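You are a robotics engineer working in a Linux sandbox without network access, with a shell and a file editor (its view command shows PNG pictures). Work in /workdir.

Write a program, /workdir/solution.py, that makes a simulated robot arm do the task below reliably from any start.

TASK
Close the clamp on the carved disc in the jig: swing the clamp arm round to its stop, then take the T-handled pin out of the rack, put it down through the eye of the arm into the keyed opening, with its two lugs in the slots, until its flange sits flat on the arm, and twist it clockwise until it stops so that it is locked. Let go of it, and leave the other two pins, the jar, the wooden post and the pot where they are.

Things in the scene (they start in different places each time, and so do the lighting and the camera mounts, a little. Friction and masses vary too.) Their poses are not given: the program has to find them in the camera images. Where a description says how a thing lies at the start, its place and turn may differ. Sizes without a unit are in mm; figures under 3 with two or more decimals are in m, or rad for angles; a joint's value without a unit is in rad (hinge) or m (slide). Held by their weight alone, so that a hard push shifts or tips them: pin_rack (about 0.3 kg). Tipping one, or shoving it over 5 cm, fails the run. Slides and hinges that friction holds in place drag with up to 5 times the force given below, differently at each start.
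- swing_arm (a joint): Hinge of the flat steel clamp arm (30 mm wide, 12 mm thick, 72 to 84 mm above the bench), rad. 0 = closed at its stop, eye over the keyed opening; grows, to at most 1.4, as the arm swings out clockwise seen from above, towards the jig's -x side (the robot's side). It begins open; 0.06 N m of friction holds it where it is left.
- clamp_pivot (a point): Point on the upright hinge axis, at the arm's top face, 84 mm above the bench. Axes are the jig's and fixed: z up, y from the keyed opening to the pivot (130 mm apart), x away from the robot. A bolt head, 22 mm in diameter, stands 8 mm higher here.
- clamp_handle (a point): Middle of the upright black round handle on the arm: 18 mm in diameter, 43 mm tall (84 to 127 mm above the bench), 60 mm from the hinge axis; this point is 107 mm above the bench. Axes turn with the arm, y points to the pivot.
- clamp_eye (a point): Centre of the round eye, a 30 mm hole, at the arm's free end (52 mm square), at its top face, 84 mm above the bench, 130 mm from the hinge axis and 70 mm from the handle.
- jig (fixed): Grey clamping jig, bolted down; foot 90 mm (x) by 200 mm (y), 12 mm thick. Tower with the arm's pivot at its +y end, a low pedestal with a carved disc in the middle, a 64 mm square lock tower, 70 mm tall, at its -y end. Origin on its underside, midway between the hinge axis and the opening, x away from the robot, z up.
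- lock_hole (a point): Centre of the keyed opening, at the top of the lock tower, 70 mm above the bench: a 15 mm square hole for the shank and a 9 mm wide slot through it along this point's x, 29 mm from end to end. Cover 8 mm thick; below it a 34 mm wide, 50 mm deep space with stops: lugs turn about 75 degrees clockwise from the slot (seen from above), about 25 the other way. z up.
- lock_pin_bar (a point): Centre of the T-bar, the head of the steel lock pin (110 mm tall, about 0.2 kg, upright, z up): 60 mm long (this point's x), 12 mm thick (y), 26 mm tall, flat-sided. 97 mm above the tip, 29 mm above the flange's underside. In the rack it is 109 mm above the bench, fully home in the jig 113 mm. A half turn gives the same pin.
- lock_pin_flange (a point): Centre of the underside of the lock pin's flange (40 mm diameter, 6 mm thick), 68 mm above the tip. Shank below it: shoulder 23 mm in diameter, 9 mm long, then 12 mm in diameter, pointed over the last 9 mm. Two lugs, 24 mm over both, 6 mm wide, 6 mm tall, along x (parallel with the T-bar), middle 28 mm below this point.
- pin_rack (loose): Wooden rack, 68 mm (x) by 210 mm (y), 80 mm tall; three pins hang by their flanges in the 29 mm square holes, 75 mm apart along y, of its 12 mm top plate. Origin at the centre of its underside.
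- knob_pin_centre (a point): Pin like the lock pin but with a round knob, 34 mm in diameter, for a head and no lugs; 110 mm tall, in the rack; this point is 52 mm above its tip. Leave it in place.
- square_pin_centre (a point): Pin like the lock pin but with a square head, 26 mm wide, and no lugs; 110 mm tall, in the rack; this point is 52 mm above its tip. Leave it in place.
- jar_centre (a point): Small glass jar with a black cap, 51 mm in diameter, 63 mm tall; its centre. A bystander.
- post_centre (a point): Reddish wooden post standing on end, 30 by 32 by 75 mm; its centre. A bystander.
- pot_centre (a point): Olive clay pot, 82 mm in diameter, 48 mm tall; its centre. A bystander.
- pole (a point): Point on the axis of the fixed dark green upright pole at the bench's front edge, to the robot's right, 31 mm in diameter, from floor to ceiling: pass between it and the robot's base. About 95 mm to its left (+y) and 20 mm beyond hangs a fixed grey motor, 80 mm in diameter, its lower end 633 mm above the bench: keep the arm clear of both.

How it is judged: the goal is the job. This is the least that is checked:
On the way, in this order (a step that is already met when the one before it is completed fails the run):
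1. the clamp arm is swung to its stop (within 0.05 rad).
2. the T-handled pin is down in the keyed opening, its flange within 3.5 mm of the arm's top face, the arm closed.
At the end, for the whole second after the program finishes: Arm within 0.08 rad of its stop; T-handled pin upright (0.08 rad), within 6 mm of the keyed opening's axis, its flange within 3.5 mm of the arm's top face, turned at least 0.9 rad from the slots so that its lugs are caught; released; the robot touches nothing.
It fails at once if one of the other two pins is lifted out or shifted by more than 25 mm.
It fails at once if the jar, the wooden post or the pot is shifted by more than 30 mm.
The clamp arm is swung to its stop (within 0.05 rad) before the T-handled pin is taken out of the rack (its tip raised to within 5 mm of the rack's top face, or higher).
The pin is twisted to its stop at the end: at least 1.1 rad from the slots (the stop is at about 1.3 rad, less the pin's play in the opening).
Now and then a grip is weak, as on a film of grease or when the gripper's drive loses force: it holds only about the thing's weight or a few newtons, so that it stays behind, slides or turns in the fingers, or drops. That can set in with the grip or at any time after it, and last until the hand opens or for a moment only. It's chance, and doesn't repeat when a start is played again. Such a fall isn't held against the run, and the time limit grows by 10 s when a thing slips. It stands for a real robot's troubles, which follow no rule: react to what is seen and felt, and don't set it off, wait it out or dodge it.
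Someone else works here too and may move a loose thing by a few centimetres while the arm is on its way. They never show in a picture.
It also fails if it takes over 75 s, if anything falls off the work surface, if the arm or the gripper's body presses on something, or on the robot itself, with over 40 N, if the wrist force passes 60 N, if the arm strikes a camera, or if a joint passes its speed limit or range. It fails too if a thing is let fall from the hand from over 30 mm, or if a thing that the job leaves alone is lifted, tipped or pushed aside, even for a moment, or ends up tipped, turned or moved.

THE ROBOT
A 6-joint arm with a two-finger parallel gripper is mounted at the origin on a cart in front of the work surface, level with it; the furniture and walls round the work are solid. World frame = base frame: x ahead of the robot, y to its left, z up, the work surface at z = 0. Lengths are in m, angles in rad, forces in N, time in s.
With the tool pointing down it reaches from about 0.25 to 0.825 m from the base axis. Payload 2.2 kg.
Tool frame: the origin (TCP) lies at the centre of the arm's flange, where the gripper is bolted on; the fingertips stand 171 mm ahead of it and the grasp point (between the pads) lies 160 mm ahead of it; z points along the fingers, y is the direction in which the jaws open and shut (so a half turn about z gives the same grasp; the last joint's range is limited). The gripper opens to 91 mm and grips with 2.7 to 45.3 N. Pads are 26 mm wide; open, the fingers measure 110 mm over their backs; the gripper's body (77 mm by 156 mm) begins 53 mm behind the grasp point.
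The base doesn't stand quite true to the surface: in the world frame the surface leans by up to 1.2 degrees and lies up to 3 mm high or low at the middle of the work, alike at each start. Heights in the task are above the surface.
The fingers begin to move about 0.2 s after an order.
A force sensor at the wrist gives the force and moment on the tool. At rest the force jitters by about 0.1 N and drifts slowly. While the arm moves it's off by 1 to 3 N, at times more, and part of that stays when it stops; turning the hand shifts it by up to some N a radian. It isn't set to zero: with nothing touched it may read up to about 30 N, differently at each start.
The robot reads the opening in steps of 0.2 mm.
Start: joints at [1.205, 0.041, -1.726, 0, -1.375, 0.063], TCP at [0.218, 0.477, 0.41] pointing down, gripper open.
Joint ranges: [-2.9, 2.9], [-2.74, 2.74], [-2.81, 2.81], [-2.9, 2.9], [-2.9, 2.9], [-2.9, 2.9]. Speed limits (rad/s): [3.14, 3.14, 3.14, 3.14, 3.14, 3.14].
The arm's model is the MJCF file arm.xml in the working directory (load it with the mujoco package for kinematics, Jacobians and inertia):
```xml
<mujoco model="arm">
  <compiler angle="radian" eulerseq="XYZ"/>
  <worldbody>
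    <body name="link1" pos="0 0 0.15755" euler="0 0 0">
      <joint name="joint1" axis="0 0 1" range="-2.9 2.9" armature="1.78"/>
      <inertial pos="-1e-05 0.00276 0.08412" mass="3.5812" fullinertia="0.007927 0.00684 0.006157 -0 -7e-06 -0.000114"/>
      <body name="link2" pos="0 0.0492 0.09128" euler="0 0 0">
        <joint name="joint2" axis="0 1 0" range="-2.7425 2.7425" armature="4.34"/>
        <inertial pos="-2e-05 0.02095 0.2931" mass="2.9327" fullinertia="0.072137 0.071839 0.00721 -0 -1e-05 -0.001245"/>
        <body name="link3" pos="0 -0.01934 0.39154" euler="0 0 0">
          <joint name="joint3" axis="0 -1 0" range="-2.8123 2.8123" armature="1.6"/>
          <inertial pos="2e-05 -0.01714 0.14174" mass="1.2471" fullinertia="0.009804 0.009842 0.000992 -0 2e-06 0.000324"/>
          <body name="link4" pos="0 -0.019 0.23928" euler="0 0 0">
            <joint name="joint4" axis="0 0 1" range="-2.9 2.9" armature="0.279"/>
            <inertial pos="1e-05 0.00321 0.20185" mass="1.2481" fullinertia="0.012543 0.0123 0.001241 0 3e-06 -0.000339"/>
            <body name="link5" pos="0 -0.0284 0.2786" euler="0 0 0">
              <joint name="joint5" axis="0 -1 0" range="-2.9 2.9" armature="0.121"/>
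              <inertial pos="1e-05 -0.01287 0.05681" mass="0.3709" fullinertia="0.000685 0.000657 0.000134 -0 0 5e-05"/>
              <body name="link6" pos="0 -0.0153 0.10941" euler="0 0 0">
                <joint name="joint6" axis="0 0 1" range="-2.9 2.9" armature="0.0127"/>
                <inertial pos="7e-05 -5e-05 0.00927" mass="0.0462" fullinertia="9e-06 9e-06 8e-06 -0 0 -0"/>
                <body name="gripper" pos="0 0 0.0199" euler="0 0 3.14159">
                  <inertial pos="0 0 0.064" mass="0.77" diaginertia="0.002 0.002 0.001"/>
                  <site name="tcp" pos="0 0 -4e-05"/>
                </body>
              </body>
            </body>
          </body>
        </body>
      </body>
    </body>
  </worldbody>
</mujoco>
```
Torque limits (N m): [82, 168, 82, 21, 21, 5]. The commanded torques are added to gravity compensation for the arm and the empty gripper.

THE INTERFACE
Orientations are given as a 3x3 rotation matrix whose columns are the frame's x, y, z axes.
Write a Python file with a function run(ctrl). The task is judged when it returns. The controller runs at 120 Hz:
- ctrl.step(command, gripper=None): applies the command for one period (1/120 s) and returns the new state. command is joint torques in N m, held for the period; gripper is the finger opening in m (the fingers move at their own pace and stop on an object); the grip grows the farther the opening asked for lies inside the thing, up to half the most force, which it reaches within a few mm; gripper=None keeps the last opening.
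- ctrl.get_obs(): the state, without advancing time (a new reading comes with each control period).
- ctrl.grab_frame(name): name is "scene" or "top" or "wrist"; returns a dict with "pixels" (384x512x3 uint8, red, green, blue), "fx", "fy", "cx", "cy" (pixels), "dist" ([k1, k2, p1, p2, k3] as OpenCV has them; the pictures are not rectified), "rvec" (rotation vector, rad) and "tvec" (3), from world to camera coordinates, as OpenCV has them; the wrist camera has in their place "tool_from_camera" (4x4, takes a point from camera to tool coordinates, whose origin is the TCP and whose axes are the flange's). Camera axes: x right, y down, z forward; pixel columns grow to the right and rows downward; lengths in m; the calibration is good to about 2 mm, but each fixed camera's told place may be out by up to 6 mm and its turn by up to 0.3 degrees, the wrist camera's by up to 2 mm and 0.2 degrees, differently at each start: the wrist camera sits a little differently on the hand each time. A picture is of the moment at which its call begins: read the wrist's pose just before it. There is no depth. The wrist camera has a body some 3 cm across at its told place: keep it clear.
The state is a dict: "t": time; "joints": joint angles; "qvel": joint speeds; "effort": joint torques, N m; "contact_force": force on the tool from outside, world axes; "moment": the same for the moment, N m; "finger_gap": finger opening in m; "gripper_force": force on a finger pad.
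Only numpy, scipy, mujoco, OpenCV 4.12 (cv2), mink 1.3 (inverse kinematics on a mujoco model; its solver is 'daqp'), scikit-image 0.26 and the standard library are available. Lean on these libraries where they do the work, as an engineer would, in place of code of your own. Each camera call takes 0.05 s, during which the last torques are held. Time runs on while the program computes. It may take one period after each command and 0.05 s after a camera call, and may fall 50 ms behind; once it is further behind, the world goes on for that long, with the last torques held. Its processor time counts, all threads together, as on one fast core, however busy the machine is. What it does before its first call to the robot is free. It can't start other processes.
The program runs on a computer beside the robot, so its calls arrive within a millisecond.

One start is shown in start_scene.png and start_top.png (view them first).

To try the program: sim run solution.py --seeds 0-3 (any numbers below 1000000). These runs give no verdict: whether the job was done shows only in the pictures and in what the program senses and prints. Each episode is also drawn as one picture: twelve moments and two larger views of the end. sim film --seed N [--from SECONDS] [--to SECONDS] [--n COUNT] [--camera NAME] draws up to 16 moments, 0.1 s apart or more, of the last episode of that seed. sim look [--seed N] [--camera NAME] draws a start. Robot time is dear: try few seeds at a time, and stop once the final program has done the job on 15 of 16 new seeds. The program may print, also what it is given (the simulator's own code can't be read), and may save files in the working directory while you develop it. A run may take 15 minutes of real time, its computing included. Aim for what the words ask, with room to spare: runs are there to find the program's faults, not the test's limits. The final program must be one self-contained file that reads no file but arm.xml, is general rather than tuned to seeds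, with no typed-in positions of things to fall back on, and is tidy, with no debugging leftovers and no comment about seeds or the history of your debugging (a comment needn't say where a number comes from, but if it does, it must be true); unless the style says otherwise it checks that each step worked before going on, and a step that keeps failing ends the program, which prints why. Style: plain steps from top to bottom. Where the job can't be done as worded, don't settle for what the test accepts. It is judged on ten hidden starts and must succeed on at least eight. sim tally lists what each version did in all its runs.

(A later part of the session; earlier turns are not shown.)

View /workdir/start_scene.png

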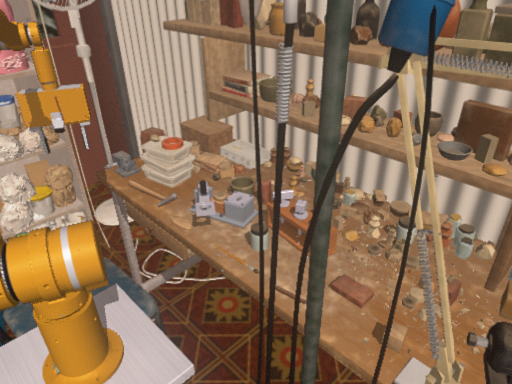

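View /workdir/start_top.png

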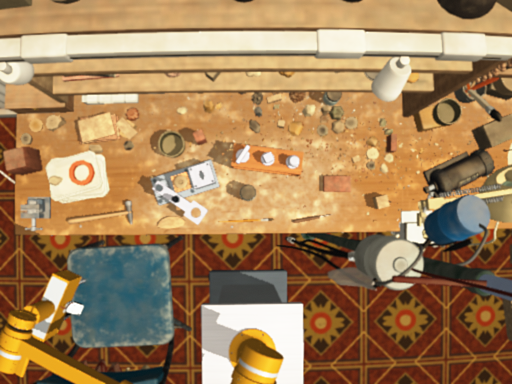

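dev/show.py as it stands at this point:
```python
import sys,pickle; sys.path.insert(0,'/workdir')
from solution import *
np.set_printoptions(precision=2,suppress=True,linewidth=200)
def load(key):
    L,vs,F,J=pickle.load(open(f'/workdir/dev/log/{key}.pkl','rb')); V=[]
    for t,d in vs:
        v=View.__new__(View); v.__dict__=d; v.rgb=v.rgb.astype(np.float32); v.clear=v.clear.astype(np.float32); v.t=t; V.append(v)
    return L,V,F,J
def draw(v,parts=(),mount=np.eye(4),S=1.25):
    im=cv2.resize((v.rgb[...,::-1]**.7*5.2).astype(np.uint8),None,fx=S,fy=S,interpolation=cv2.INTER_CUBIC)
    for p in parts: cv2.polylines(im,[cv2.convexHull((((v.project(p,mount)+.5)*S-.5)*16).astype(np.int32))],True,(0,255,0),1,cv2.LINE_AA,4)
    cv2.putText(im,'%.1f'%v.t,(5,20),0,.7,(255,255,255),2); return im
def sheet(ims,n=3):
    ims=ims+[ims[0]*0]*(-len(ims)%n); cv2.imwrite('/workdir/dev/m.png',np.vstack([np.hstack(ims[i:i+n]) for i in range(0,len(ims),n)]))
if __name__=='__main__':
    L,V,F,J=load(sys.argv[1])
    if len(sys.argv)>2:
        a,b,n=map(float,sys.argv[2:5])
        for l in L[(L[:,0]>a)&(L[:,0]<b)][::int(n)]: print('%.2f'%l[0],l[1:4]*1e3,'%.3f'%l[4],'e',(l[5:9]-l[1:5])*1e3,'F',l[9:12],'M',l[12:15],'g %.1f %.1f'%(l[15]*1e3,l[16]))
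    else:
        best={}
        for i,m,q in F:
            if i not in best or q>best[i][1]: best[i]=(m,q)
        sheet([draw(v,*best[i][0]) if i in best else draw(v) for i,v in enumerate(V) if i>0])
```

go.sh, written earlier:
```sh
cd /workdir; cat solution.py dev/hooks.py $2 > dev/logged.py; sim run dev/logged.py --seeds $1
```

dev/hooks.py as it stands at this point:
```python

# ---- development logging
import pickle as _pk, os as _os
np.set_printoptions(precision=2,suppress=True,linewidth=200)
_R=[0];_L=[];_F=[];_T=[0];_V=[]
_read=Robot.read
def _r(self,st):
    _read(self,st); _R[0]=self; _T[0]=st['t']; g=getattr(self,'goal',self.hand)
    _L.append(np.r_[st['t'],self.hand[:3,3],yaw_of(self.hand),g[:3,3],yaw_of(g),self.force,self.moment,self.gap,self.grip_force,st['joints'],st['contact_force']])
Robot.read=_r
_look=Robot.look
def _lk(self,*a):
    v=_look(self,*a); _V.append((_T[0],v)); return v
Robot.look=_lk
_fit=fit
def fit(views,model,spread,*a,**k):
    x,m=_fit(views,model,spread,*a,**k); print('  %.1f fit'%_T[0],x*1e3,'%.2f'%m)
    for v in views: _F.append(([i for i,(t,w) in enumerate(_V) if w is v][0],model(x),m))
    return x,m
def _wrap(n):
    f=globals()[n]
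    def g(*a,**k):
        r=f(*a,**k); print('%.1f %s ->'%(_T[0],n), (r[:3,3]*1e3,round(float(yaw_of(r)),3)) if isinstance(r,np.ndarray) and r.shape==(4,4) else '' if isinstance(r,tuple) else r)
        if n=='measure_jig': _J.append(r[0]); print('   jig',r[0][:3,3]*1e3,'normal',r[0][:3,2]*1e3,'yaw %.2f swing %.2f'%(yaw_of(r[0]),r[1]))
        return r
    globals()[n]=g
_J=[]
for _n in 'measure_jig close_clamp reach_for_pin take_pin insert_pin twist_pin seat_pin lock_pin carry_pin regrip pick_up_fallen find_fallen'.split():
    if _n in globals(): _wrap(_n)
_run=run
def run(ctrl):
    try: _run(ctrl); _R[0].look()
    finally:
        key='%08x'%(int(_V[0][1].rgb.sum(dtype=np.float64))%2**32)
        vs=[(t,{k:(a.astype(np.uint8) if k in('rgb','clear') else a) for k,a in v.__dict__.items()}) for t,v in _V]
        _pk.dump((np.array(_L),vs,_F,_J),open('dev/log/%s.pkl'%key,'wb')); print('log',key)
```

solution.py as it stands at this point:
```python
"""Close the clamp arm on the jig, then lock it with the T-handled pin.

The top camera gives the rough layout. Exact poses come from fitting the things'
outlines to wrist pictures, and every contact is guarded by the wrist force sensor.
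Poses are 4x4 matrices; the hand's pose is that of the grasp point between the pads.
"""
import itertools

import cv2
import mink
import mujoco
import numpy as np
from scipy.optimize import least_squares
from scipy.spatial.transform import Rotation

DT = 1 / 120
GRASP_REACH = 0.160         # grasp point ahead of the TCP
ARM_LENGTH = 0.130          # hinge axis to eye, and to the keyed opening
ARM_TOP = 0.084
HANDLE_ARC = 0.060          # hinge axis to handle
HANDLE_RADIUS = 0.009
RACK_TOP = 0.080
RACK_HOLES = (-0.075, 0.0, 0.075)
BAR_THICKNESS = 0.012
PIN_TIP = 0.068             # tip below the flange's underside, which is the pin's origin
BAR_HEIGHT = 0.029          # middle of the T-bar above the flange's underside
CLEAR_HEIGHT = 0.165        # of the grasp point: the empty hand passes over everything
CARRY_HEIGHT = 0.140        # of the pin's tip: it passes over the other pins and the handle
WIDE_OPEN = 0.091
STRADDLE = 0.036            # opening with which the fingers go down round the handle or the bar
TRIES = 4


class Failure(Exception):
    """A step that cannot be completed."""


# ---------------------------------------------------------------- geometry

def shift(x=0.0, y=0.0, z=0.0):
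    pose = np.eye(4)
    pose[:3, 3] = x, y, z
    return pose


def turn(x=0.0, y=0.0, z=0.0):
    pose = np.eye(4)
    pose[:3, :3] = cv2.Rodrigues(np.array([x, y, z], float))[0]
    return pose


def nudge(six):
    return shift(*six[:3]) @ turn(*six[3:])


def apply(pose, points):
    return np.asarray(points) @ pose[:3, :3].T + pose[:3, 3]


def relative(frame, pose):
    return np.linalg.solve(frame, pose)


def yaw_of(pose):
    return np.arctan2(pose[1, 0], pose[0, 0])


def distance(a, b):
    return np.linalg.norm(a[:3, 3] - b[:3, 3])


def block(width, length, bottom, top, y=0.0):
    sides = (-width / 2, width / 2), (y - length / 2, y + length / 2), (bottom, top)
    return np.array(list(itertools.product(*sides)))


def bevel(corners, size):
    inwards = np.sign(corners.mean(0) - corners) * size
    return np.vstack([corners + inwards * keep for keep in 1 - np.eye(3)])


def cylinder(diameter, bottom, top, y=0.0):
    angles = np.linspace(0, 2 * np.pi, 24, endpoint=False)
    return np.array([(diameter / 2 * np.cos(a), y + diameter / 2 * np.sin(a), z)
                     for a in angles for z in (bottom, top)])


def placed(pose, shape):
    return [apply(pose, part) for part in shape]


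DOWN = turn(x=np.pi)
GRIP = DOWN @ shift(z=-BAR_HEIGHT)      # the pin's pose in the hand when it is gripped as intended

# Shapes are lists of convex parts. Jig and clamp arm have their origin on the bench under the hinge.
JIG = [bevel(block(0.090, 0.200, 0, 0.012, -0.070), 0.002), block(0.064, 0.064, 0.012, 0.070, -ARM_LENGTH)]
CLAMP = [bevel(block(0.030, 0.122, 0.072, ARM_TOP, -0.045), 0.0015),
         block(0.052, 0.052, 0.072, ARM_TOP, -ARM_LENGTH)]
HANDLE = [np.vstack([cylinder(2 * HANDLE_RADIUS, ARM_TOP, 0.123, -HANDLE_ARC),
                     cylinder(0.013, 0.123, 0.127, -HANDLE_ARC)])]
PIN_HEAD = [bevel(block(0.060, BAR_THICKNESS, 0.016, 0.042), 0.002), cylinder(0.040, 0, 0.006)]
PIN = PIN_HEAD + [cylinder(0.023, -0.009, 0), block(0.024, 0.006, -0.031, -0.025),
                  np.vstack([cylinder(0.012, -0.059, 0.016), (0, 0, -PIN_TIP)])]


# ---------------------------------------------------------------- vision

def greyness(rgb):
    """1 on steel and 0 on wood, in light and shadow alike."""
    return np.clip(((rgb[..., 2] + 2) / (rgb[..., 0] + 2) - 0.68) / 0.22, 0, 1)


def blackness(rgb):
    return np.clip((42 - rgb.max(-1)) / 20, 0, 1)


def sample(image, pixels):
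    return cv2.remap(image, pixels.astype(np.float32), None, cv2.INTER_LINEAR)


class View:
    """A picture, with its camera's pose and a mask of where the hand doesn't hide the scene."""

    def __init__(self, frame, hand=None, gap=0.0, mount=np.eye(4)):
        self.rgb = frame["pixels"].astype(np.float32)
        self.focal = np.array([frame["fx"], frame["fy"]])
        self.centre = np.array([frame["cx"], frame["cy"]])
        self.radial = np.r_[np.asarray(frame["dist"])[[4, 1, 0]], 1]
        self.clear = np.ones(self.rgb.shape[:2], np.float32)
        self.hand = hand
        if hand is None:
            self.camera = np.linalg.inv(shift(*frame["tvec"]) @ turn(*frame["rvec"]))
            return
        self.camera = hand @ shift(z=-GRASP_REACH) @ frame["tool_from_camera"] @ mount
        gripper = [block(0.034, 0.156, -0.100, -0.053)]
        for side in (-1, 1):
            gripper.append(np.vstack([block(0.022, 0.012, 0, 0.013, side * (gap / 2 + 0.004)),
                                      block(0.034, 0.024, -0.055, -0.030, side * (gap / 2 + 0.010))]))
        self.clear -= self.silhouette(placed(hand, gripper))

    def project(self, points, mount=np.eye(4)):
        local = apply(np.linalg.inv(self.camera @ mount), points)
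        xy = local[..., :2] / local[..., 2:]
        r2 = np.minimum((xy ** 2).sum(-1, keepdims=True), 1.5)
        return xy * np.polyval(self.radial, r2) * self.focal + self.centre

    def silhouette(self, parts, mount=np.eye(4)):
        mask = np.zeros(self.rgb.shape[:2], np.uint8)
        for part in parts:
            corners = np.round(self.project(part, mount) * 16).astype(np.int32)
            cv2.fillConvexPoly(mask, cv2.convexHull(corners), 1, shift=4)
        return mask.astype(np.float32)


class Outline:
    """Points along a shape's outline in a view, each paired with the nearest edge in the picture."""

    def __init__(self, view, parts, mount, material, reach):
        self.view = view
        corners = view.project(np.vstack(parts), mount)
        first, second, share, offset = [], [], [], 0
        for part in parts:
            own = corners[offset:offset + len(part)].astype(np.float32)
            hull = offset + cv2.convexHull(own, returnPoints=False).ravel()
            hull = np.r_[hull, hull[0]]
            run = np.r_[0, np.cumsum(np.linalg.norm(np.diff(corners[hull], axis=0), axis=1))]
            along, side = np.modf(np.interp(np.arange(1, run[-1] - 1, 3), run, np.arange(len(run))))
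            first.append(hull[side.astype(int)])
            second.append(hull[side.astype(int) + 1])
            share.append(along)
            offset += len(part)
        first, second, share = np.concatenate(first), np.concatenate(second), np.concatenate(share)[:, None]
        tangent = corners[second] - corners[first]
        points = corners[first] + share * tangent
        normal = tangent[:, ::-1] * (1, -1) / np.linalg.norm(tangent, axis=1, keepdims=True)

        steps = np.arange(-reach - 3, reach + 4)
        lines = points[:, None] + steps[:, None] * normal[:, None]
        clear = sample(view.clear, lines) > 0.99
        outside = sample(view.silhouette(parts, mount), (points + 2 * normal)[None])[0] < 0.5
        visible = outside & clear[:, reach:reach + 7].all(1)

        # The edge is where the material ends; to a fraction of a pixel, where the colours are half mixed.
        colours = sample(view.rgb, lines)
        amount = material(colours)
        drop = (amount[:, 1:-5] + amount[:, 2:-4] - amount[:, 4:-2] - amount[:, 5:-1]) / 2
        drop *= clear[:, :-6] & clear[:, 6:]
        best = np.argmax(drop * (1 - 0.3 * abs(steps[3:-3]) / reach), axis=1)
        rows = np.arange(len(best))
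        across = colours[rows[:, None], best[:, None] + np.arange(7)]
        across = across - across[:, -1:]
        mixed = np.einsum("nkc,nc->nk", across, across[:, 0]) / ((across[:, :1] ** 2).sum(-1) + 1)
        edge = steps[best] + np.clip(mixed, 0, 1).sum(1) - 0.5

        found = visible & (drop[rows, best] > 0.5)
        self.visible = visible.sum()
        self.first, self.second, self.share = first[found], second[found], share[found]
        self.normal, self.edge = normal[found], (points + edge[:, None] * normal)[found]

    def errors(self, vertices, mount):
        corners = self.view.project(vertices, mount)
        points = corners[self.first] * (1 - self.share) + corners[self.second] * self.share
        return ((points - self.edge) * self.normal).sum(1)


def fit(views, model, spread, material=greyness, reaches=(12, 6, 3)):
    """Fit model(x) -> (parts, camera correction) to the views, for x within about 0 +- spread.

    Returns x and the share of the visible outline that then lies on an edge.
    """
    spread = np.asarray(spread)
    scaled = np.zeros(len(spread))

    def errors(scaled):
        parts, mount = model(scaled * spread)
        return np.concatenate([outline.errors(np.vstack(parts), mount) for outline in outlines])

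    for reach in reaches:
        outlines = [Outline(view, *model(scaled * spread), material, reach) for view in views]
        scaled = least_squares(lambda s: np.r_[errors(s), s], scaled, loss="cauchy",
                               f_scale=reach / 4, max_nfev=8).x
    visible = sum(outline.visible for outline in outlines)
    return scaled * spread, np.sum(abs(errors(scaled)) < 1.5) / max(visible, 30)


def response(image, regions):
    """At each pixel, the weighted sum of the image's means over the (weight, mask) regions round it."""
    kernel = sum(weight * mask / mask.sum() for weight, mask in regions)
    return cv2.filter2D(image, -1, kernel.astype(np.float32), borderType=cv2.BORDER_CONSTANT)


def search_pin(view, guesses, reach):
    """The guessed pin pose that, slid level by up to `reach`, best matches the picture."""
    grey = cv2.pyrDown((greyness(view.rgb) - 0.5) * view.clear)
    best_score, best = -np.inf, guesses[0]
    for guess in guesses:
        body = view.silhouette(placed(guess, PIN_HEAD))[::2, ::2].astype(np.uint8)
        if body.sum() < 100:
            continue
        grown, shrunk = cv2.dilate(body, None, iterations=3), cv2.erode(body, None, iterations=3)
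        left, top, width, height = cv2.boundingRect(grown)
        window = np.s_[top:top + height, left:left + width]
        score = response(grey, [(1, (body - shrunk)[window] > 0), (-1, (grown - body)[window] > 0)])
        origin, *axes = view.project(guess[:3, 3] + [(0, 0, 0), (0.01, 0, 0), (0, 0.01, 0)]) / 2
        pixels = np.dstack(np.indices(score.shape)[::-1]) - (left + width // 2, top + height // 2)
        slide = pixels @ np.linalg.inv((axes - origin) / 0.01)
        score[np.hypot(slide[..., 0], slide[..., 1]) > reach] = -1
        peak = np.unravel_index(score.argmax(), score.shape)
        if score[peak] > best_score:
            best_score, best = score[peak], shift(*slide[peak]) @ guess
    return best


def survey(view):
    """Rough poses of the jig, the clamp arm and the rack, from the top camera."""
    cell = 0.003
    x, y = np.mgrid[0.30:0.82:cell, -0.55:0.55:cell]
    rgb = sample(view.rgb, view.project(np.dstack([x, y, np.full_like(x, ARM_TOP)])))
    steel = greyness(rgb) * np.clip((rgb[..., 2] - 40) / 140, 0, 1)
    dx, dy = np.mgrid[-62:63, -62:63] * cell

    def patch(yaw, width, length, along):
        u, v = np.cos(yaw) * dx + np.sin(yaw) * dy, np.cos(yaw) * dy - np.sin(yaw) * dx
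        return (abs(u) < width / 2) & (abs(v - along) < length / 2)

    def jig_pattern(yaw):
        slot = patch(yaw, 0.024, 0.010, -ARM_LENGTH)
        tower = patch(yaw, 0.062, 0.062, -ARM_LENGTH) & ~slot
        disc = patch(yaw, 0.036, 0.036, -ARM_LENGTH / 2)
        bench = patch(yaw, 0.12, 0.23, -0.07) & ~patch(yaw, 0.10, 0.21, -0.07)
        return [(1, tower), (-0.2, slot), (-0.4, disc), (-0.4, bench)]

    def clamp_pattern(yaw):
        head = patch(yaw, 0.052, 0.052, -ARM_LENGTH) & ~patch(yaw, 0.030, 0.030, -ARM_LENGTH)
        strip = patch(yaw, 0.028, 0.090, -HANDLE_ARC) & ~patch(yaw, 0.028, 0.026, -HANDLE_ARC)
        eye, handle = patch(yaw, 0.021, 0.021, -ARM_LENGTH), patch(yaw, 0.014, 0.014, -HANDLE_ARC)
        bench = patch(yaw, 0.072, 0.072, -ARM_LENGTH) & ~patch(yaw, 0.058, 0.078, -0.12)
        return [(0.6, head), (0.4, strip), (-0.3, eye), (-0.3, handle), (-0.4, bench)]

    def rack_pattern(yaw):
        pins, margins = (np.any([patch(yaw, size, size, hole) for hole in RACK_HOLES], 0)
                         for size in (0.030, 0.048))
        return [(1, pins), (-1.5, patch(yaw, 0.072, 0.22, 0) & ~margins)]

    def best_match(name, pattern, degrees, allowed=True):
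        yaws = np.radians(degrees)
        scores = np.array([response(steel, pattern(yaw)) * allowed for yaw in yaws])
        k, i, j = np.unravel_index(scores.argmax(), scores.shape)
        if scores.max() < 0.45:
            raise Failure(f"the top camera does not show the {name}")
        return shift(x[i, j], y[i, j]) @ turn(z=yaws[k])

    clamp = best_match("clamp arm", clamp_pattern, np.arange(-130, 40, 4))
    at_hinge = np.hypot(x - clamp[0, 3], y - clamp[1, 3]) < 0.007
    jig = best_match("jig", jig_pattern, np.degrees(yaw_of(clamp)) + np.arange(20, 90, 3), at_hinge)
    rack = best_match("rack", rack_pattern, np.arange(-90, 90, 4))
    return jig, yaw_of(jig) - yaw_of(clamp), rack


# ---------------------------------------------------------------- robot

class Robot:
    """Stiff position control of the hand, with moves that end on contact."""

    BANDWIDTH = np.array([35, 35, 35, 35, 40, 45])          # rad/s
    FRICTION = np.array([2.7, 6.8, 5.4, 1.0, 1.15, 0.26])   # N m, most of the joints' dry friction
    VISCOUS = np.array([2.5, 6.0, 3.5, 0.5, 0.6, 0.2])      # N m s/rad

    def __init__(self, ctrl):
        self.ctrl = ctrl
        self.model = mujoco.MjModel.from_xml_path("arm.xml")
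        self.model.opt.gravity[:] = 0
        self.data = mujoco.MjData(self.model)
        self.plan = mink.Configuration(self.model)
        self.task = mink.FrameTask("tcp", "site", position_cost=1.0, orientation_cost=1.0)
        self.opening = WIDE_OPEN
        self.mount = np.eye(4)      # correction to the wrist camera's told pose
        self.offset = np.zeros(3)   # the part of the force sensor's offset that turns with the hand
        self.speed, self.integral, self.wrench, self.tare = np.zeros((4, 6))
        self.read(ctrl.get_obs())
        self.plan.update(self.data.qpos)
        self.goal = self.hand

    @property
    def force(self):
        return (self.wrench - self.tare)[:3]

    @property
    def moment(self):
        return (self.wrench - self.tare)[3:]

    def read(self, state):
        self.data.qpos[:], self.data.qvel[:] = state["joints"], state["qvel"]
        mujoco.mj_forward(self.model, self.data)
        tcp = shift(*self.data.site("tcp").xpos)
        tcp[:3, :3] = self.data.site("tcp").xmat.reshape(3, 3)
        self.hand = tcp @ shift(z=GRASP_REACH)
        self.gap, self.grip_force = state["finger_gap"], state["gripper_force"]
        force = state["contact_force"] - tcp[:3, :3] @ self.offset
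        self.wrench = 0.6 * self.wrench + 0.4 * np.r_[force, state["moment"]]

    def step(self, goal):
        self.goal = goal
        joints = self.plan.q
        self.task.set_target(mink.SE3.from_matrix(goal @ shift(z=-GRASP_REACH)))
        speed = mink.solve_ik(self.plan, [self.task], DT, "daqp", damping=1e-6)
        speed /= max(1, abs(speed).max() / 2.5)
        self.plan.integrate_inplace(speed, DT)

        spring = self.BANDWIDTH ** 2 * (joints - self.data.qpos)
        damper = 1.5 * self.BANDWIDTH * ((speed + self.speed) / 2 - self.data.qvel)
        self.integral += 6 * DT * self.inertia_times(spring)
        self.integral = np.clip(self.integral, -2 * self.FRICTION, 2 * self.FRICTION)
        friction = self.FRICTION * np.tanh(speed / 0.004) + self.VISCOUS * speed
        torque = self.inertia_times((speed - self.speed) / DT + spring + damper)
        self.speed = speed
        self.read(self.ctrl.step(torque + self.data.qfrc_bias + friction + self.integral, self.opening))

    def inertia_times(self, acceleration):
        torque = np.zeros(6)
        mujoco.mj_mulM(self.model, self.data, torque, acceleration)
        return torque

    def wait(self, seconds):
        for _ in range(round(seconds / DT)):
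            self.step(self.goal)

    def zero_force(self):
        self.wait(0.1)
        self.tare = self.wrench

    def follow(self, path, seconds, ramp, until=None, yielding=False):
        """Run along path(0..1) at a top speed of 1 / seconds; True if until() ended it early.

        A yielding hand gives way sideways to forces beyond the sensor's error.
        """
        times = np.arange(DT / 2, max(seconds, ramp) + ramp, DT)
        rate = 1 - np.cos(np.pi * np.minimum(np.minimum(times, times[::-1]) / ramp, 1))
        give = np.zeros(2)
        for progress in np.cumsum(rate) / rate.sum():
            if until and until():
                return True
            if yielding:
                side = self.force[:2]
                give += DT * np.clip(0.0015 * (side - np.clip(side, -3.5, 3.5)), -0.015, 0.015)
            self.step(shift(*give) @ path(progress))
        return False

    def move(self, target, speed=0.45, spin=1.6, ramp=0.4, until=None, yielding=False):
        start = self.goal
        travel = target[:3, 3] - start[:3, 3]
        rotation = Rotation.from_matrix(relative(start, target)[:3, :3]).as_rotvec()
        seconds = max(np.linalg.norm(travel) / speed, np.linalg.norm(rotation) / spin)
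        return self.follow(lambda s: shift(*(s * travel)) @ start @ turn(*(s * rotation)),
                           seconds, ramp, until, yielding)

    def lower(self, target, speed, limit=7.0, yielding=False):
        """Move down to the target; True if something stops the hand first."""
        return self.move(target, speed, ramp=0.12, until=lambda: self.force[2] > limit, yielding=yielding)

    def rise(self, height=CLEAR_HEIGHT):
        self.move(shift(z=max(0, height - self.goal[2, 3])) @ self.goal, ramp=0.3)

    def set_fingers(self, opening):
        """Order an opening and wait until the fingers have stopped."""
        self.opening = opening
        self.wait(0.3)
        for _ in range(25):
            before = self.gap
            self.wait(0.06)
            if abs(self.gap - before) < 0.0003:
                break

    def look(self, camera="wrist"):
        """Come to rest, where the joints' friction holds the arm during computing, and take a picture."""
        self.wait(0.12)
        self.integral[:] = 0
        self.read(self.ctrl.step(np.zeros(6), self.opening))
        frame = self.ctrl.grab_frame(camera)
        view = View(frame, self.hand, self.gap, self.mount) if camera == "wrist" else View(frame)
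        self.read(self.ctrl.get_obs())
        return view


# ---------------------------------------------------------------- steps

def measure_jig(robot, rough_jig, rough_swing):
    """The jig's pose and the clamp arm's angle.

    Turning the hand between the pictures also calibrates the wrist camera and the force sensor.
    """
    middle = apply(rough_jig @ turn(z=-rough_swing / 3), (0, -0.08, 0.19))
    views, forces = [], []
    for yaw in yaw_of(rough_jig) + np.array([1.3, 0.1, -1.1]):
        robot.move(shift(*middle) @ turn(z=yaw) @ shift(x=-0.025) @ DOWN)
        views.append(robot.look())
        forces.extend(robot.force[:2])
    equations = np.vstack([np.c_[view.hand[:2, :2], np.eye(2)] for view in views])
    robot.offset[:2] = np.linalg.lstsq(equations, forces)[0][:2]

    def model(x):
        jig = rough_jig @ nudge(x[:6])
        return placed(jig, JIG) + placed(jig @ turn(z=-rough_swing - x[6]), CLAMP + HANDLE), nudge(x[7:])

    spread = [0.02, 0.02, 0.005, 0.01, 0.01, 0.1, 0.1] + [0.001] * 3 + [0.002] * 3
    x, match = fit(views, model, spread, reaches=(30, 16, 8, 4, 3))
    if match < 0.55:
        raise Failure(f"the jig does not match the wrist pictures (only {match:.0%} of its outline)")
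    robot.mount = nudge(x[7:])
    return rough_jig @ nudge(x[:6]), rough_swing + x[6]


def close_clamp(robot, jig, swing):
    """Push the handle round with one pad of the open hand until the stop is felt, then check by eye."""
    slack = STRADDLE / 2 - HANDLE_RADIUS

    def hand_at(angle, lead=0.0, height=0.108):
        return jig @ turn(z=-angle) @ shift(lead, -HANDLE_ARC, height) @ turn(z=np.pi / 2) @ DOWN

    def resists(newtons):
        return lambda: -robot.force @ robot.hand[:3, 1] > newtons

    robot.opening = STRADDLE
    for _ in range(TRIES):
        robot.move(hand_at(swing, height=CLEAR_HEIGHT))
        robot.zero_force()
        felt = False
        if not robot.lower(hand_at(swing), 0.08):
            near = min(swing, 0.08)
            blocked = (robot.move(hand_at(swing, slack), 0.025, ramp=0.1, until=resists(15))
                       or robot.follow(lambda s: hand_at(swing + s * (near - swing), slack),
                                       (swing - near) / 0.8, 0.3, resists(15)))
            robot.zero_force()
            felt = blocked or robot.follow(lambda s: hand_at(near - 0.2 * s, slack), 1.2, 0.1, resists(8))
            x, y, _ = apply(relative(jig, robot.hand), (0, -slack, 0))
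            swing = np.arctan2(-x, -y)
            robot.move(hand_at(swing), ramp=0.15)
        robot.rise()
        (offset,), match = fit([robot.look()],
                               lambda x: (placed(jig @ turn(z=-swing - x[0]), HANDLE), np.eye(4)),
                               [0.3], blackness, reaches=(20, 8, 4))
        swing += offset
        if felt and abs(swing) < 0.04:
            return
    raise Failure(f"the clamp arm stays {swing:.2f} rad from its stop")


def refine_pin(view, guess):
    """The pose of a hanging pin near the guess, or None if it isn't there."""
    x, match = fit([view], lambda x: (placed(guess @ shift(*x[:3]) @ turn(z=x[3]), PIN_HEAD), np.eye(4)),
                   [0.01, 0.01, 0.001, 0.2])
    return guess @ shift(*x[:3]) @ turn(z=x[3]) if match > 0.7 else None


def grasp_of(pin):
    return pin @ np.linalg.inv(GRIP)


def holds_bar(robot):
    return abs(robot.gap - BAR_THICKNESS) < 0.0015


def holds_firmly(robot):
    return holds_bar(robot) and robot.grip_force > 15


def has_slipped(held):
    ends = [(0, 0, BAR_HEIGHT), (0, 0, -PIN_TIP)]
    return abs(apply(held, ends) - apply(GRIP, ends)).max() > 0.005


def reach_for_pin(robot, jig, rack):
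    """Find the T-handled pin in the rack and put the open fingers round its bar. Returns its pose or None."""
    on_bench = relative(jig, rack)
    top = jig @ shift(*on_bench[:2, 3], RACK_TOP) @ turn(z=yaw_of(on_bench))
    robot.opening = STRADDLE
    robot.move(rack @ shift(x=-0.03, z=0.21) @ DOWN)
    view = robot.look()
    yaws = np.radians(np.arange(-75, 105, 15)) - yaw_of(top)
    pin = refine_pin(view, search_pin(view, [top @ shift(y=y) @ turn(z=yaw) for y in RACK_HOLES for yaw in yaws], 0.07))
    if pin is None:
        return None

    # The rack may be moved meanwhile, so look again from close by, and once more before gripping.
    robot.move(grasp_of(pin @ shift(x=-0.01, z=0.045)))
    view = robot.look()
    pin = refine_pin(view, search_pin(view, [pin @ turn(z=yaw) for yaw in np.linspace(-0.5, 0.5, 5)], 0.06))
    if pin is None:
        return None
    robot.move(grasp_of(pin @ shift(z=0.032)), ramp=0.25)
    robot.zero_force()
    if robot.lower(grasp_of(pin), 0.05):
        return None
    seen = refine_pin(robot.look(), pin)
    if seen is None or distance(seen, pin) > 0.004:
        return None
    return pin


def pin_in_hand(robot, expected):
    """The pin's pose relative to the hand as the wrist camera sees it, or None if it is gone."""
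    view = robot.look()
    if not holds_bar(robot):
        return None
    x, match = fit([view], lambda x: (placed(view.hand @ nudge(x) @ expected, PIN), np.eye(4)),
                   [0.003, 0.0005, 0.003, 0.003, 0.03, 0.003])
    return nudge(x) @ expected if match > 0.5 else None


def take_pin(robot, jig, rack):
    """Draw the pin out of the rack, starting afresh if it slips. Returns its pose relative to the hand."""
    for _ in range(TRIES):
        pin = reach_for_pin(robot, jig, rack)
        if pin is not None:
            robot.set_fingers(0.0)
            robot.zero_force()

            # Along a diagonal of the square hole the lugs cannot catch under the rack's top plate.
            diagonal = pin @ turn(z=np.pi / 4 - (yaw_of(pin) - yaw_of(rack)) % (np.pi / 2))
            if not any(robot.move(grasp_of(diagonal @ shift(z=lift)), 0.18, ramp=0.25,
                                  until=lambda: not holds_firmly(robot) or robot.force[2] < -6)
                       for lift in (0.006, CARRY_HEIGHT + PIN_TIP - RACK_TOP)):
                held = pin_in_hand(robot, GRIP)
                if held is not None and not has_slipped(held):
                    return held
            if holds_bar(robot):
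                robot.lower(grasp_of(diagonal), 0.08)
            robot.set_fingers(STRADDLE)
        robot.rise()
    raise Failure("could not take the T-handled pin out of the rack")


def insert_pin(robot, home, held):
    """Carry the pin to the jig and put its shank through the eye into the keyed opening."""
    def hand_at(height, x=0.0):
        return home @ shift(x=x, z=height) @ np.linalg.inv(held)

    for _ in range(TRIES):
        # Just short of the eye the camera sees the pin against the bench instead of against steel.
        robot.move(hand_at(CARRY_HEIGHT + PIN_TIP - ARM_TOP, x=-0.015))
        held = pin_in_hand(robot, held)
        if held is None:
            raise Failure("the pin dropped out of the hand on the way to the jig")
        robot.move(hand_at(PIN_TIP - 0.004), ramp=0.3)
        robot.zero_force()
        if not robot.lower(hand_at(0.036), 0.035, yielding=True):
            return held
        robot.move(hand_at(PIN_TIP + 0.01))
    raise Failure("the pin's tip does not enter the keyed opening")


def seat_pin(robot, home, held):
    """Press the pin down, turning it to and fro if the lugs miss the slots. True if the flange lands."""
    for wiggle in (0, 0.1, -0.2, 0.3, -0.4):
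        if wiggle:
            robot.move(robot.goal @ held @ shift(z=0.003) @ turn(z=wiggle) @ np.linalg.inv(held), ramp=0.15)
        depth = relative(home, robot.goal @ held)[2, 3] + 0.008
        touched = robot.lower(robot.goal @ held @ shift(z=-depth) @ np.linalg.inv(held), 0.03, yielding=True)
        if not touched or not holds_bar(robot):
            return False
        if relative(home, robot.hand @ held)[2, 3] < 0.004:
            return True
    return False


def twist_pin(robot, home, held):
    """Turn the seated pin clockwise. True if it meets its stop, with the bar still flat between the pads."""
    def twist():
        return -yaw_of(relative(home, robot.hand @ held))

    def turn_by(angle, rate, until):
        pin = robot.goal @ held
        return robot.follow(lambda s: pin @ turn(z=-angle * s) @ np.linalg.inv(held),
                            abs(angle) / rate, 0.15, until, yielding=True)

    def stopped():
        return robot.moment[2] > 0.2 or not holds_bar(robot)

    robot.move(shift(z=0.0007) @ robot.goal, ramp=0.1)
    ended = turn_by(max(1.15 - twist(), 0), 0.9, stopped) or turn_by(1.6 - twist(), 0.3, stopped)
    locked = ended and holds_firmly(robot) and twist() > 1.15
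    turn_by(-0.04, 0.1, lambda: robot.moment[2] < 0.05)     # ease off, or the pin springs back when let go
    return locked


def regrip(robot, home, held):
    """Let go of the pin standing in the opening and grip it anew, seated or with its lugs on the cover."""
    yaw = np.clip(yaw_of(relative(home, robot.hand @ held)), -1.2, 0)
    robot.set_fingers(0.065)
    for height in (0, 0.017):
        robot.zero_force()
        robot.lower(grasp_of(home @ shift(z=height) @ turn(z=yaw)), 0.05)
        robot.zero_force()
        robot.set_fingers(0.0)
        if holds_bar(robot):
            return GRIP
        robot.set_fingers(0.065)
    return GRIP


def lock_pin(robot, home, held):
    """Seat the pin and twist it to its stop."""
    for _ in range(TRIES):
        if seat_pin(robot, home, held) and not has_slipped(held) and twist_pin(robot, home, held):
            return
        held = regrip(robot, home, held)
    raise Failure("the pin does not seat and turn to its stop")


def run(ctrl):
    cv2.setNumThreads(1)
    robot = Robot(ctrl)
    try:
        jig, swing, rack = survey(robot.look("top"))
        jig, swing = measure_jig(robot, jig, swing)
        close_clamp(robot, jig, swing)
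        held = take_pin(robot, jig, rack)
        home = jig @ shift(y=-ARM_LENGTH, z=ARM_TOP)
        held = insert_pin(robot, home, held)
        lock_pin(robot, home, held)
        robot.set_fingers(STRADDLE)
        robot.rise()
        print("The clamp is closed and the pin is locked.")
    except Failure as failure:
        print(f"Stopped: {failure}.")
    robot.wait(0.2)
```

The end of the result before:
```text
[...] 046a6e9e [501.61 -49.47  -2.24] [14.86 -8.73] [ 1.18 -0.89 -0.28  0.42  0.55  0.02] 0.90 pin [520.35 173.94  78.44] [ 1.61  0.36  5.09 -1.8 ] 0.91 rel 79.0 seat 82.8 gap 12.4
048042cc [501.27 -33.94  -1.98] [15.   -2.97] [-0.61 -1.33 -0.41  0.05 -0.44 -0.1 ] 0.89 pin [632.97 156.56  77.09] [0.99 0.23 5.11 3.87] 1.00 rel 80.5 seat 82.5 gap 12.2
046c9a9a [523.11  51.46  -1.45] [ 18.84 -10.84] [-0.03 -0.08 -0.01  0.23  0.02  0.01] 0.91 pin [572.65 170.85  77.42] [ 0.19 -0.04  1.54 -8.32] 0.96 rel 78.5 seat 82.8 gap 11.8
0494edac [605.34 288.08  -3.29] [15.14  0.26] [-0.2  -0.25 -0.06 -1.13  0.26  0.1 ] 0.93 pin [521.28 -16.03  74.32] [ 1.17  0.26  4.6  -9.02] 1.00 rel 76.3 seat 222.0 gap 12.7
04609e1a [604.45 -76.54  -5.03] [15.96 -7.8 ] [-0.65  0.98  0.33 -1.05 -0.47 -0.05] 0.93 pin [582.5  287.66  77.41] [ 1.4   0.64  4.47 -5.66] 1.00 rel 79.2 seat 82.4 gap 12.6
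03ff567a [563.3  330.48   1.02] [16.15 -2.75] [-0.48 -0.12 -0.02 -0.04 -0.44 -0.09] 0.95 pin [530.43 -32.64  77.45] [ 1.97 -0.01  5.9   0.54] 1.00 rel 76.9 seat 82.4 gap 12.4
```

```bash
cd /workdir; python - <<'E'
s=open('dev/solB.py').read()
def rep(a,b):
    global s
    assert s.count(a)==1,a
    s=s.replace(a,b)
def between(a,b,new):
    global s
    i=s.index(a); j=s.index(b,i); s=s[:i]+new+s[j:]
between("def fit(views","def response",'''def fit(views, model, spread, material=greyness, reaches=(12, 6, 3)):
    """Fit model(x) -> (parts, camera correction) to the views, for x within about 0 +- spread.

    Returns x and, for the worst view, the share of the visible outline that then lies on an edge.
    """
    scaled = np.zeros(len(spread) + 1)      # the last one is how far blur and glare swell the outline

    def errors(scaled):
        parts, mount = model(scaled[:-1] * spread)
        return [outline.errors(np.vstack(parts), mount) + scaled[-1] for outline in outlines]

    def residuals(scaled):
        return np.r_[softened(np.concatenate(errors(scaled)), reach / 4), 2 * scaled]

    for reach in reaches:
        outlines = [Outline(view, *model(scaled[:-1] * spread), material, reach) for view in views]
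        scaled = least_squares(residuals, scaled, max_nfev=8).x
    match = min(np.sum(abs(error) < 1.5) / max(outline.visible, 30)
                for error, outline in zip(errors(scaled), outlines))
    return scaled[:-1] * spread, match


''')
rep("spread = [0.02, 0.02, 0.005, 0.01, 0.01, 0.1, 0.1] + [0.001] * 3 + [0.002] * 3","spread = [0.02, 0.02, 0.01, 0.02, 0.02, 0.1, 0.1] + [0.0015] * 3 + [0.002] * 3")
rep("if match < 0.55:","if match < 0.5:")
rep("give = np.zeros(2)","give = np.zeros(3)")
rep('''                side = self.force[:2]
                give += DT * np.clip(0.0015 * (side - np.clip(side, -3.5, 3.5)), -0.015, 0.015)''','''                excess = self.force - np.clip(self.force, -4, 4)
                give += DT * np.clip(0.0015 * excess, -0.015, 0.015)''')
rep("gives way sideways to","gives way to")
between("def refine_pin","def grasp_of",'''def refine_pin(views, guess):
    """The pose of an upright pin near the guess, or None unless all the views show it in one place."""
    def pose(x):
        return guess @ shift(*x[:3]) @ turn(z=x[3])

    x, match = fit(views, lambda x: (placed(pose(x), PIN_HEAD), np.eye(4)), [0.01, 0.01, 0.005, 0.2])
    return pose(x) if match > 0.65 else None


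''')
between("    view = robot.look()\n    yaws","def insert_pin",'''    views = [robot.look()]
    yaws = np.radians(np.arange(-75, 105, 15)) - yaw_of(top)
    guesses = [top @ shift(y=hole) @ turn(z=yaw) for hole in RACK_HOLES for yaw in yaws]
    pin = refine_pin(views, search_pin(views[0], guesses, 0.07))
    if pin is None:
        return None

    # Pictures from closer by give the height, and show whether the rack has been moved meanwhile.
    robot.move(grasp_of(pin @ shift(z=0.040)))
    views.append(robot.look())
    pin = refine_pin(views, pin)
    if pin is None:
        return None
    robot.zero_force()
    if robot.lower(grasp_of(pin), 0.05):
        return None
    views.append(robot.look())
    pin = refine_pin(views, pin)
    if pin is not None:
        robot.move(grasp_of(pin), ramp=0.12)
    return pin


def pin_in_hand(robot, expected):
    """The pin's pose in the hand: the expected one, unless the wrist camera shows another."""
    view = robot.look()
    best, best_match = expected, 0.5
    for slide, tilt in itertools.product((0, 0.012), (0, -0.25, 0.25)):
        guess = turn(y=tilt) @ shift(z=slide) @ expected
        x, match = fit([view], lambda x: (placed(view.hand @ nudge(x) @ guess, PIN), np.eye(4)),
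                       [0.001, 0.0007, 0.006, 0.003, 0.06, 0.003])
        if match > best_match + 0.1:
            best, best_match = nudge(x) @ guess, match
        if best_match > 0.85:
            break
    return best


def draw_out(robot, pin):
    """Turn the gripped pin to the given pose and lift it. Returns its pose in the hand.

    If it snags or the grip is weak, it is put back and None is returned.
    """
    def in_trouble():
        return not holds_firmly(robot) or robot.force[2] < -7

    held = GRIP
    robot.zero_force()
    if not any(robot.move(grasp_of(pin @ shift(z=lift)), 0.18, ramp=0.25, until=in_trouble)
               for lift in (0.006, CARRY_HEIGHT + PIN_TIP - RACK_TOP)):
        held = pin_in_hand(robot, GRIP)
        if holds_firmly(robot) and not has_slipped(held):
            return held
        if holds_bar(robot):
            robot.move(grasp_of(pin @ shift(z=PIN_TIP + 0.003), held), ramp=0.25)
    if holds_bar(robot):
        robot.lower(grasp_of(pin, held), 0.06)
    return None


def take_pin(robot, jig, rack):
    """Take the pin out of the rack, starting afresh if it slips. Returns its pose in the hand."""
    for _ in range(TRIES):
        pin = reach_for_pin(robot, jig, rack)
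        if pin is None:
            reason = "it was not found, or not where it had been seen"
        else:
            robot.set_fingers(0.0)
            # Along a diagonal of the square hole the lugs cannot catch under the rack's top plate.
            held = draw_out(robot, pin @ turn(z=np.pi / 4 - (yaw_of(pin) - yaw_of(rack)) % (np.pi / 2)))
            if held is not None:
                return held
            reason = "it snagged or slipped"
            robot.set_fingers(STRADDLE)
        robot.rise()
    raise Failure(f"could not take the T-handled pin out of the rack: {reason}")


''')
rep('''def grasp_of(pin):
    return pin @ np.linalg.inv(GRIP)''','''def grasp_of(pin, held=GRIP):
    """The pose of the hand that holds the pin at the given pose."""
    return pin @ np.linalg.inv(held)''')
between("def insert_pin","def run(",'''def insert_pin(robot, home, held):
    """Carry the pin to the jig and put its shank through the eye into the keyed opening."""
    def hand_at(height, x=0.0):
        return grasp_of(home @ shift(x=x, z=height), held)

    for _ in range(TRIES):
        # Just short of the eye the camera sees the pin against the bench instead of against steel.
        robot.move(hand_at(CARRY_HEIGHT + PIN_TIP - ARM_TOP, x=-0.015))
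        held = pin_in_hand(robot, held)
        if not holds_bar(robot):
            raise Failure("the pin dropped out of the hand on the way to the jig")
        robot.move(hand_at(PIN_TIP + 0.002), ramp=0.25)
        robot.zero_force()
        if not robot.lower(hand_at(0.036), 0.035, yielding=True):
            return held
        robot.move(hand_at(PIN_TIP + 0.01))
    raise Failure("the pin's tip does not enter the keyed opening")


def seat_pin(robot, home, held):
    """Press the pin down, turning it to and fro if the lugs miss the slots. True if the flange lands."""
    def height():
        return relative(home, robot.hand @ held)[2, 3]

    for wiggle in (0, 0.1, -0.2, 0.3, -0.4):
        if wiggle:
            robot.move(grasp_of(robot.goal @ held @ shift(z=0.003) @ turn(z=wiggle), held), ramp=0.15)
        below_home = robot.goal @ held @ shift(z=-height() - 0.006)
        if not (holds_bar(robot) and robot.lower(grasp_of(below_home, held), 0.03, yielding=True)):
            return False
        if height() < 0.004:
            return holds_bar(robot)
    return False


def twist_pin(robot, home, held):
    """Turn the seated pin clockwise. True if it meets its stop, with the bar still flat between the pads."""
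    def twist():
        return -yaw_of(relative(home, robot.hand @ held))

    def turn_by(angle, rate, until=None):
        pin = robot.goal @ held
        return robot.follow(lambda s: grasp_of(pin @ turn(z=-angle * s), held),
                            abs(angle) / rate, 0.15, until, yielding=True)

    def stopped():
        # The moment's offset drifts as the hand turns, so only a steep rise counts.
        now = twist()
        moments.append((now, robot.moment[2]))
        rise = robot.moment[2] - min(moment for angle, moment in moments if angle > now - 0.08)
        return rise > 0.17 or not holds_bar(robot)

    moments = []
    robot.move(shift(z=0.001) @ robot.goal, ramp=0.1)
    ended = turn_by(max(1.15 - twist(), 0), 0.9, stopped) or turn_by(1.6 - twist(), 0.3, stopped)
    locked = ended and holds_firmly(robot) and twist() > 1.2
    turn_by(-0.03, 0.2)     # ease off, or the pin springs back when it is let go
    return locked


def regrip(robot, home, held):
    """Let go of the pin standing in the opening and grip it anew, seated or with its lugs on the cover."""
    yaw = np.clip(yaw_of(relative(home, robot.hand @ held)), -1.15, 0)
    for height in (0, 0.017):
        robot.set_fingers(0.065)
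        robot.zero_force()
        robot.lower(grasp_of(home @ shift(z=height) @ turn(z=yaw)), 0.05)
        robot.zero_force()
        robot.set_fingers(0.0)
        if holds_bar(robot):
            return


def lock_pin(robot, home, held):
    """Seat the pin and twist it to its stop."""
    for _ in range(TRIES):
        if seat_pin(robot, home, held) and not has_slipped(held) and twist_pin(robot, home, held):
            return
        regrip(robot, home, held)
        held = GRIP
    raise Failure("the pin does not seat and turn to its stop")


def let_go(robot):
    robot.set_fingers(STRADDLE)
    if robot.gap < STRADDLE - 0.005:
        raise Failure("the fingers do not open")
    robot.rise()


''')
rep('''        robot.set_fingers(STRADDLE)
        robot.rise()
        print("The''','''        let_go(robot)
        print("The''')
between("def distance","def block","")
open('solution.py','w').write(s)
h=open('dev/hooks.py').read()
h=h.replace("carry_pin","draw_out").replace("        if n=='measure_jig'","""        if n in('seat_pin','twist_pin'): print('   pin',relative(a[1],a[0].hand@a[2])[:3,3]*1e3,'twist %.3f gap %.1f'%(-yaw_of(relative(a[1],a[0].hand)),a[0].gap*1e3),a[0].force)
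        if n=='measure_jig'""")
open('dev/hooks.py','w').write(h)
E
cat > dev/t7.py <<'E'
# in-hand estimator on painted pictures of a slipped pin
from show import *
L,V,F,J=load('048042cc'); v=V[9]; rng=np.random.default_rng(0)
class R:
    def look(s): return v
for sl in (0,.004,.01,.018):
  for t in (0,.06,-.06,.15,-.15,.35,-.35):
    H=turn(y=t)@shift(z=sl)@GRIP
    m=np.maximum(v.silhouette(placed(v.hand@H,PIN)),1-v.clear)[...,None]
    v.rgb=(cv2.GaussianBlur(m*[70,70,72]+(1-m)*[150,100,60],(0,0),.7)+rng.normal(0,2,v.rgb.shape)).astype(np.float32)
    E=pin_in_hand(R(),GRIP); print(sl,t,'tip error',(apply(E,(0,0,-.068))-apply(H,(0,0,-.068)))*1e3,has_slipped(E))
E
(cd dev; python t7.py); sh dev/go.sh 4,7,8
```

```text
0 0 tip error [-0.32  0.04  0.19] False
0 0.06 tip error [-0.31  0.03  0.44] True
0 -0.06 tip error [0.37 0.03 0.24] True
0 0.15 tip error [-0.53  0.02 -0.05] True
0 -0.15 tip error [-1.64 -0.05  0.04] True
0 0.35 tip error [-0.3   0.    0.03] True
0 -0.35 tip error [ 0.73  0.02 -0.1 ] True
0.004 0 tip error [ 0.11 -0.1  -0.84] False
0.004 0.06 tip error [-0.39  0.03  0.2 ] True
0.004 -0.06 tip error [ 0.92 -0.04 -1.3 ] True
0.004 0.15 tip error [-1.25  0.08  0.81] True
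0.004 -0.15 tip error [-0.95 -0.06 -1.71] True
0.004 0.35 tip error [-0.87  0.09  1.37] True
0.004 -0.35 tip error [ 3.35 -0.13 -2.98] True
0.01 0 tip error [ 0.24 -0.07 -1.31] True
0.01 0.06 tip error [-0.4  -0.01 -0.52] True
0.01 -0.06 tip error [ 1.73 -0.12 -2.8 ] True
0.01 0.15 tip error [-1.13  0.06  1.13] True
0.01 -0.15 tip error [-0.56 -0.2  -3.85] True
0.01 0.35 tip error [-3.04  0.31  4.78] True
0.01 -0.35 tip error [ 5.57 -0.53 -7.51] True
0.018 0 tip error [ 1.16 -0.13 -2.77] True
0.018 0.06 tip error [ 0.2  -0.01 -0.85] True
0.018 -0.06 tip error [ 4.01 -0.23 -5.02] True
0.018 0.15 tip error [-3.18  0.21  2.68] True
0.018 -0.15 tip error [ 1.05 -0.41 -7.74] True
0.018 0.35 tip error [-0.91  0.15  2.1 ] True
0.018 -0.35 tip error [ 3.94 -0.28 -4.89] True
seed 4: ran (27.52 s, 0.78 s of it while the program computed)
  peaks (forces smoothed over 0.04 s; joint_speed as a share of its limit): {'wrist_N': 11.93, 'joint_speed': 0.53}
  printed:
      4.8 fit [ 1.99  1.67 -3.19 -3.55 13.81 10.98  0.67 -0.22 -0.23 -0.14 -1.09  0.31  0.13] 0.90
    4.8 measure_jig -> 
       jig [605.35 288.1   -3.19] normal [ 14.26  -0.07 999.9 ] yaw -0.25 swing 1.03
      11.2 fit [4.56] 0.75
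    11.2 close_clamp -> None
      12.8 fit [-0.54  0.17 -3.25 84.46] 1.00
      14.0 fit [-0.27 -0.05 -0.49  7.86] 0.99
      15.2 fit [-0.07 -0.08  0.09 -2.13] 1.00
    15.4 reach_for_pin -> (array([521.26, -16.11,  74.41]), -0.433)
      17.9 fit [-0.17  0.16 -0.57  0.01 -6.82 -0.1 ] 1.00
    17.9 draw_out -> (array([-0.37,  0.16, 28.43]), -0.0)
    17.9 take_pin -> (array([-0.37,  0.16, 28.43]), -0.0)
      19.0 fit [-0.13 -0.08  0.72  0.05  1.68 -0.08] 1.00
    20.7 insert_pin -> (array([-0.45,  0.08, 29.15]), -0.0)
    22.0 seat_pin -> True
       pin [ 0.08  0.05 -2.23] twist 0.000 gap 12.0 [-0.94 -0.18  7.02]
    24.7 twist_pin -> True
       pin [-0.14  0.01 -1.75] twist 1.308 gap 11.8 [-0.61  0.35 -1.04]
    24.7 lock_pin -> None
    The clamp is closed and the pin is locked.
    log 0494edac
seed 7: ran (27.63 s, 0.82 s of it while the program computed)
  peaks (forces smoothed over 0.04 s; joint_speed as a share of its limit): {'wrist_N': 10.68, 'joint_speed': 0.64}
  printed:
      4.7 fit [-5.34  1.14 -0.01  1.91 13.13 37.74 49.16  0.24 -0.43 -0.13  0.08 -0.   -0.02] 0.82
    4.7 measure_jig -> 
       jig [546.94 310.05  -0.01] normal [ 12.68  -3.92 999.91] yaw -0.14 swing 1.24
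      11.3 fit [3.3] 0.59
    11.3 close_clamp -> None
      12.8 fit [ -0.36  -0.56  -3.1  -23.06] 1.00
      13.9 fit [ 0.17  0.18  0.28 -1.78] 0.99
      15.1 fit [ 0.03  0.03 -0.02 -0.36] 0.99
    15.3 reach_for_pin -> (array([ 559.2 , -154.77,   75.15]), -0.025)
      17.8 fit [-0.33 -0.12 -0.01  0.15 -1.7  -0.17] 1.00
    17.8 draw_out -> (array([-0.38, -0.12, 28.99]), -0.0)
    17.8 take_pin -> (array([-0.38, -0.12, 28.99]), -0.0)
      19.1 fit [-0.13  0.02 -0.07 -0.21 -3.79 -0.1 ] 1.00
    20.8 insert_pin -> (array([-0.62, -0.09, 28.92]), -0.0)
    22.1 seat_pin -> True
       pin [ 0.15 -0.05 -0.97] twist 0.000 gap 11.8 [-0.78 -0.98  7.76]
    24.8 twist_pin -> True
       pin [ 0.03 -0.09 -0.37] twist 1.313 gap 11.8 [-0.33 -0.05 -0.42]
    24.8 lock_pin -> None
    The clamp is closed and the pin is locked.
    log 0401ccc8
seed 8: ran (34.32 s, 0.89 s of it while the program computed)
  peaks (forces smoothed over 0.04 s; joint_speed as a share of its limit): {'wrist_N': 14.65, 'joint_speed': 0.53}
  printed:
      4.8 fit [  2.16   2.6    0.11   4.51  14.09   8.98 -28.78   0.2   -0.28  -0.1    0.1   -0.32  -0.12] 0.86
    4.8 measure_jig -> 
       jig [565.41 320.07   0.11] normal [ 14.78  -0.65 999.89] yaw 0.27 swing 0.69
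      10.9 fit [9.08] 0.73
    10.9 close_clamp -> None
      12.9 fit [-0.19 -1.22 -4.   63.62] 1.00
      14.1 fit [ 0.2   0.31  0.48 -0.73] 1.00
      15.3 fit [ 0.04  0.07 -0.01  0.43] 0.98
    15.5 reach_for_pin -> (array([ 534.59, -110.84,   76.77]), -0.722)
    17.2 draw_out -> None
      19.4 fit [ 0.3  -0.93 -3.54 67.44] 0.99
      20.7 fit [ 0.15  0.34  0.23 -3.15] 0.96
      21.9 fit [ 0.03  0.07 -0.09 -0.1 ] 0.97
    22.1 reach_for_pin -> (array([ 534.77, -110.81,   76.89]), -1.245)
      24.3 fit [-0.31 -0.28 -0.15 -0.07 -5.31 -0.09] 1.00
    24.3 draw_out -> (array([-0.47, -0.27, 28.85]), -0.0)
    24.3 take_pin -> (array([-0.47, -0.27, 28.85]), -0.0)
      25.8 fit [-0.21  0.07  0.42 -0.39 -3.39 -0.13] 1.00
    27.5 insert_pin -> (array([-0.77, -0.19, 29.27]), -0.0)
    28.9 seat_pin -> True
       pin [ 0.19 -0.04 -1.23] twist -0.001 gap 11.8 [-1.13 -0.54  7.22]
    31.5 twist_pin -> True
       pin [ 0.24  0.05 -0.56] twist 1.303 gap 11.8 [ 1.04  0.46 -0.58]
    31.5 lock_pin -> None
    The clamp is closed and the pin is locked.
    log 049a7869
seed 4 drawn, picture: /workdir/pics/film_12_4.png
seed 7 drawn, picture: /workdir/pics/film_12_7.png
seed 8 drawn, picture: /workdir/pics/film_12_8.png
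3 run
```

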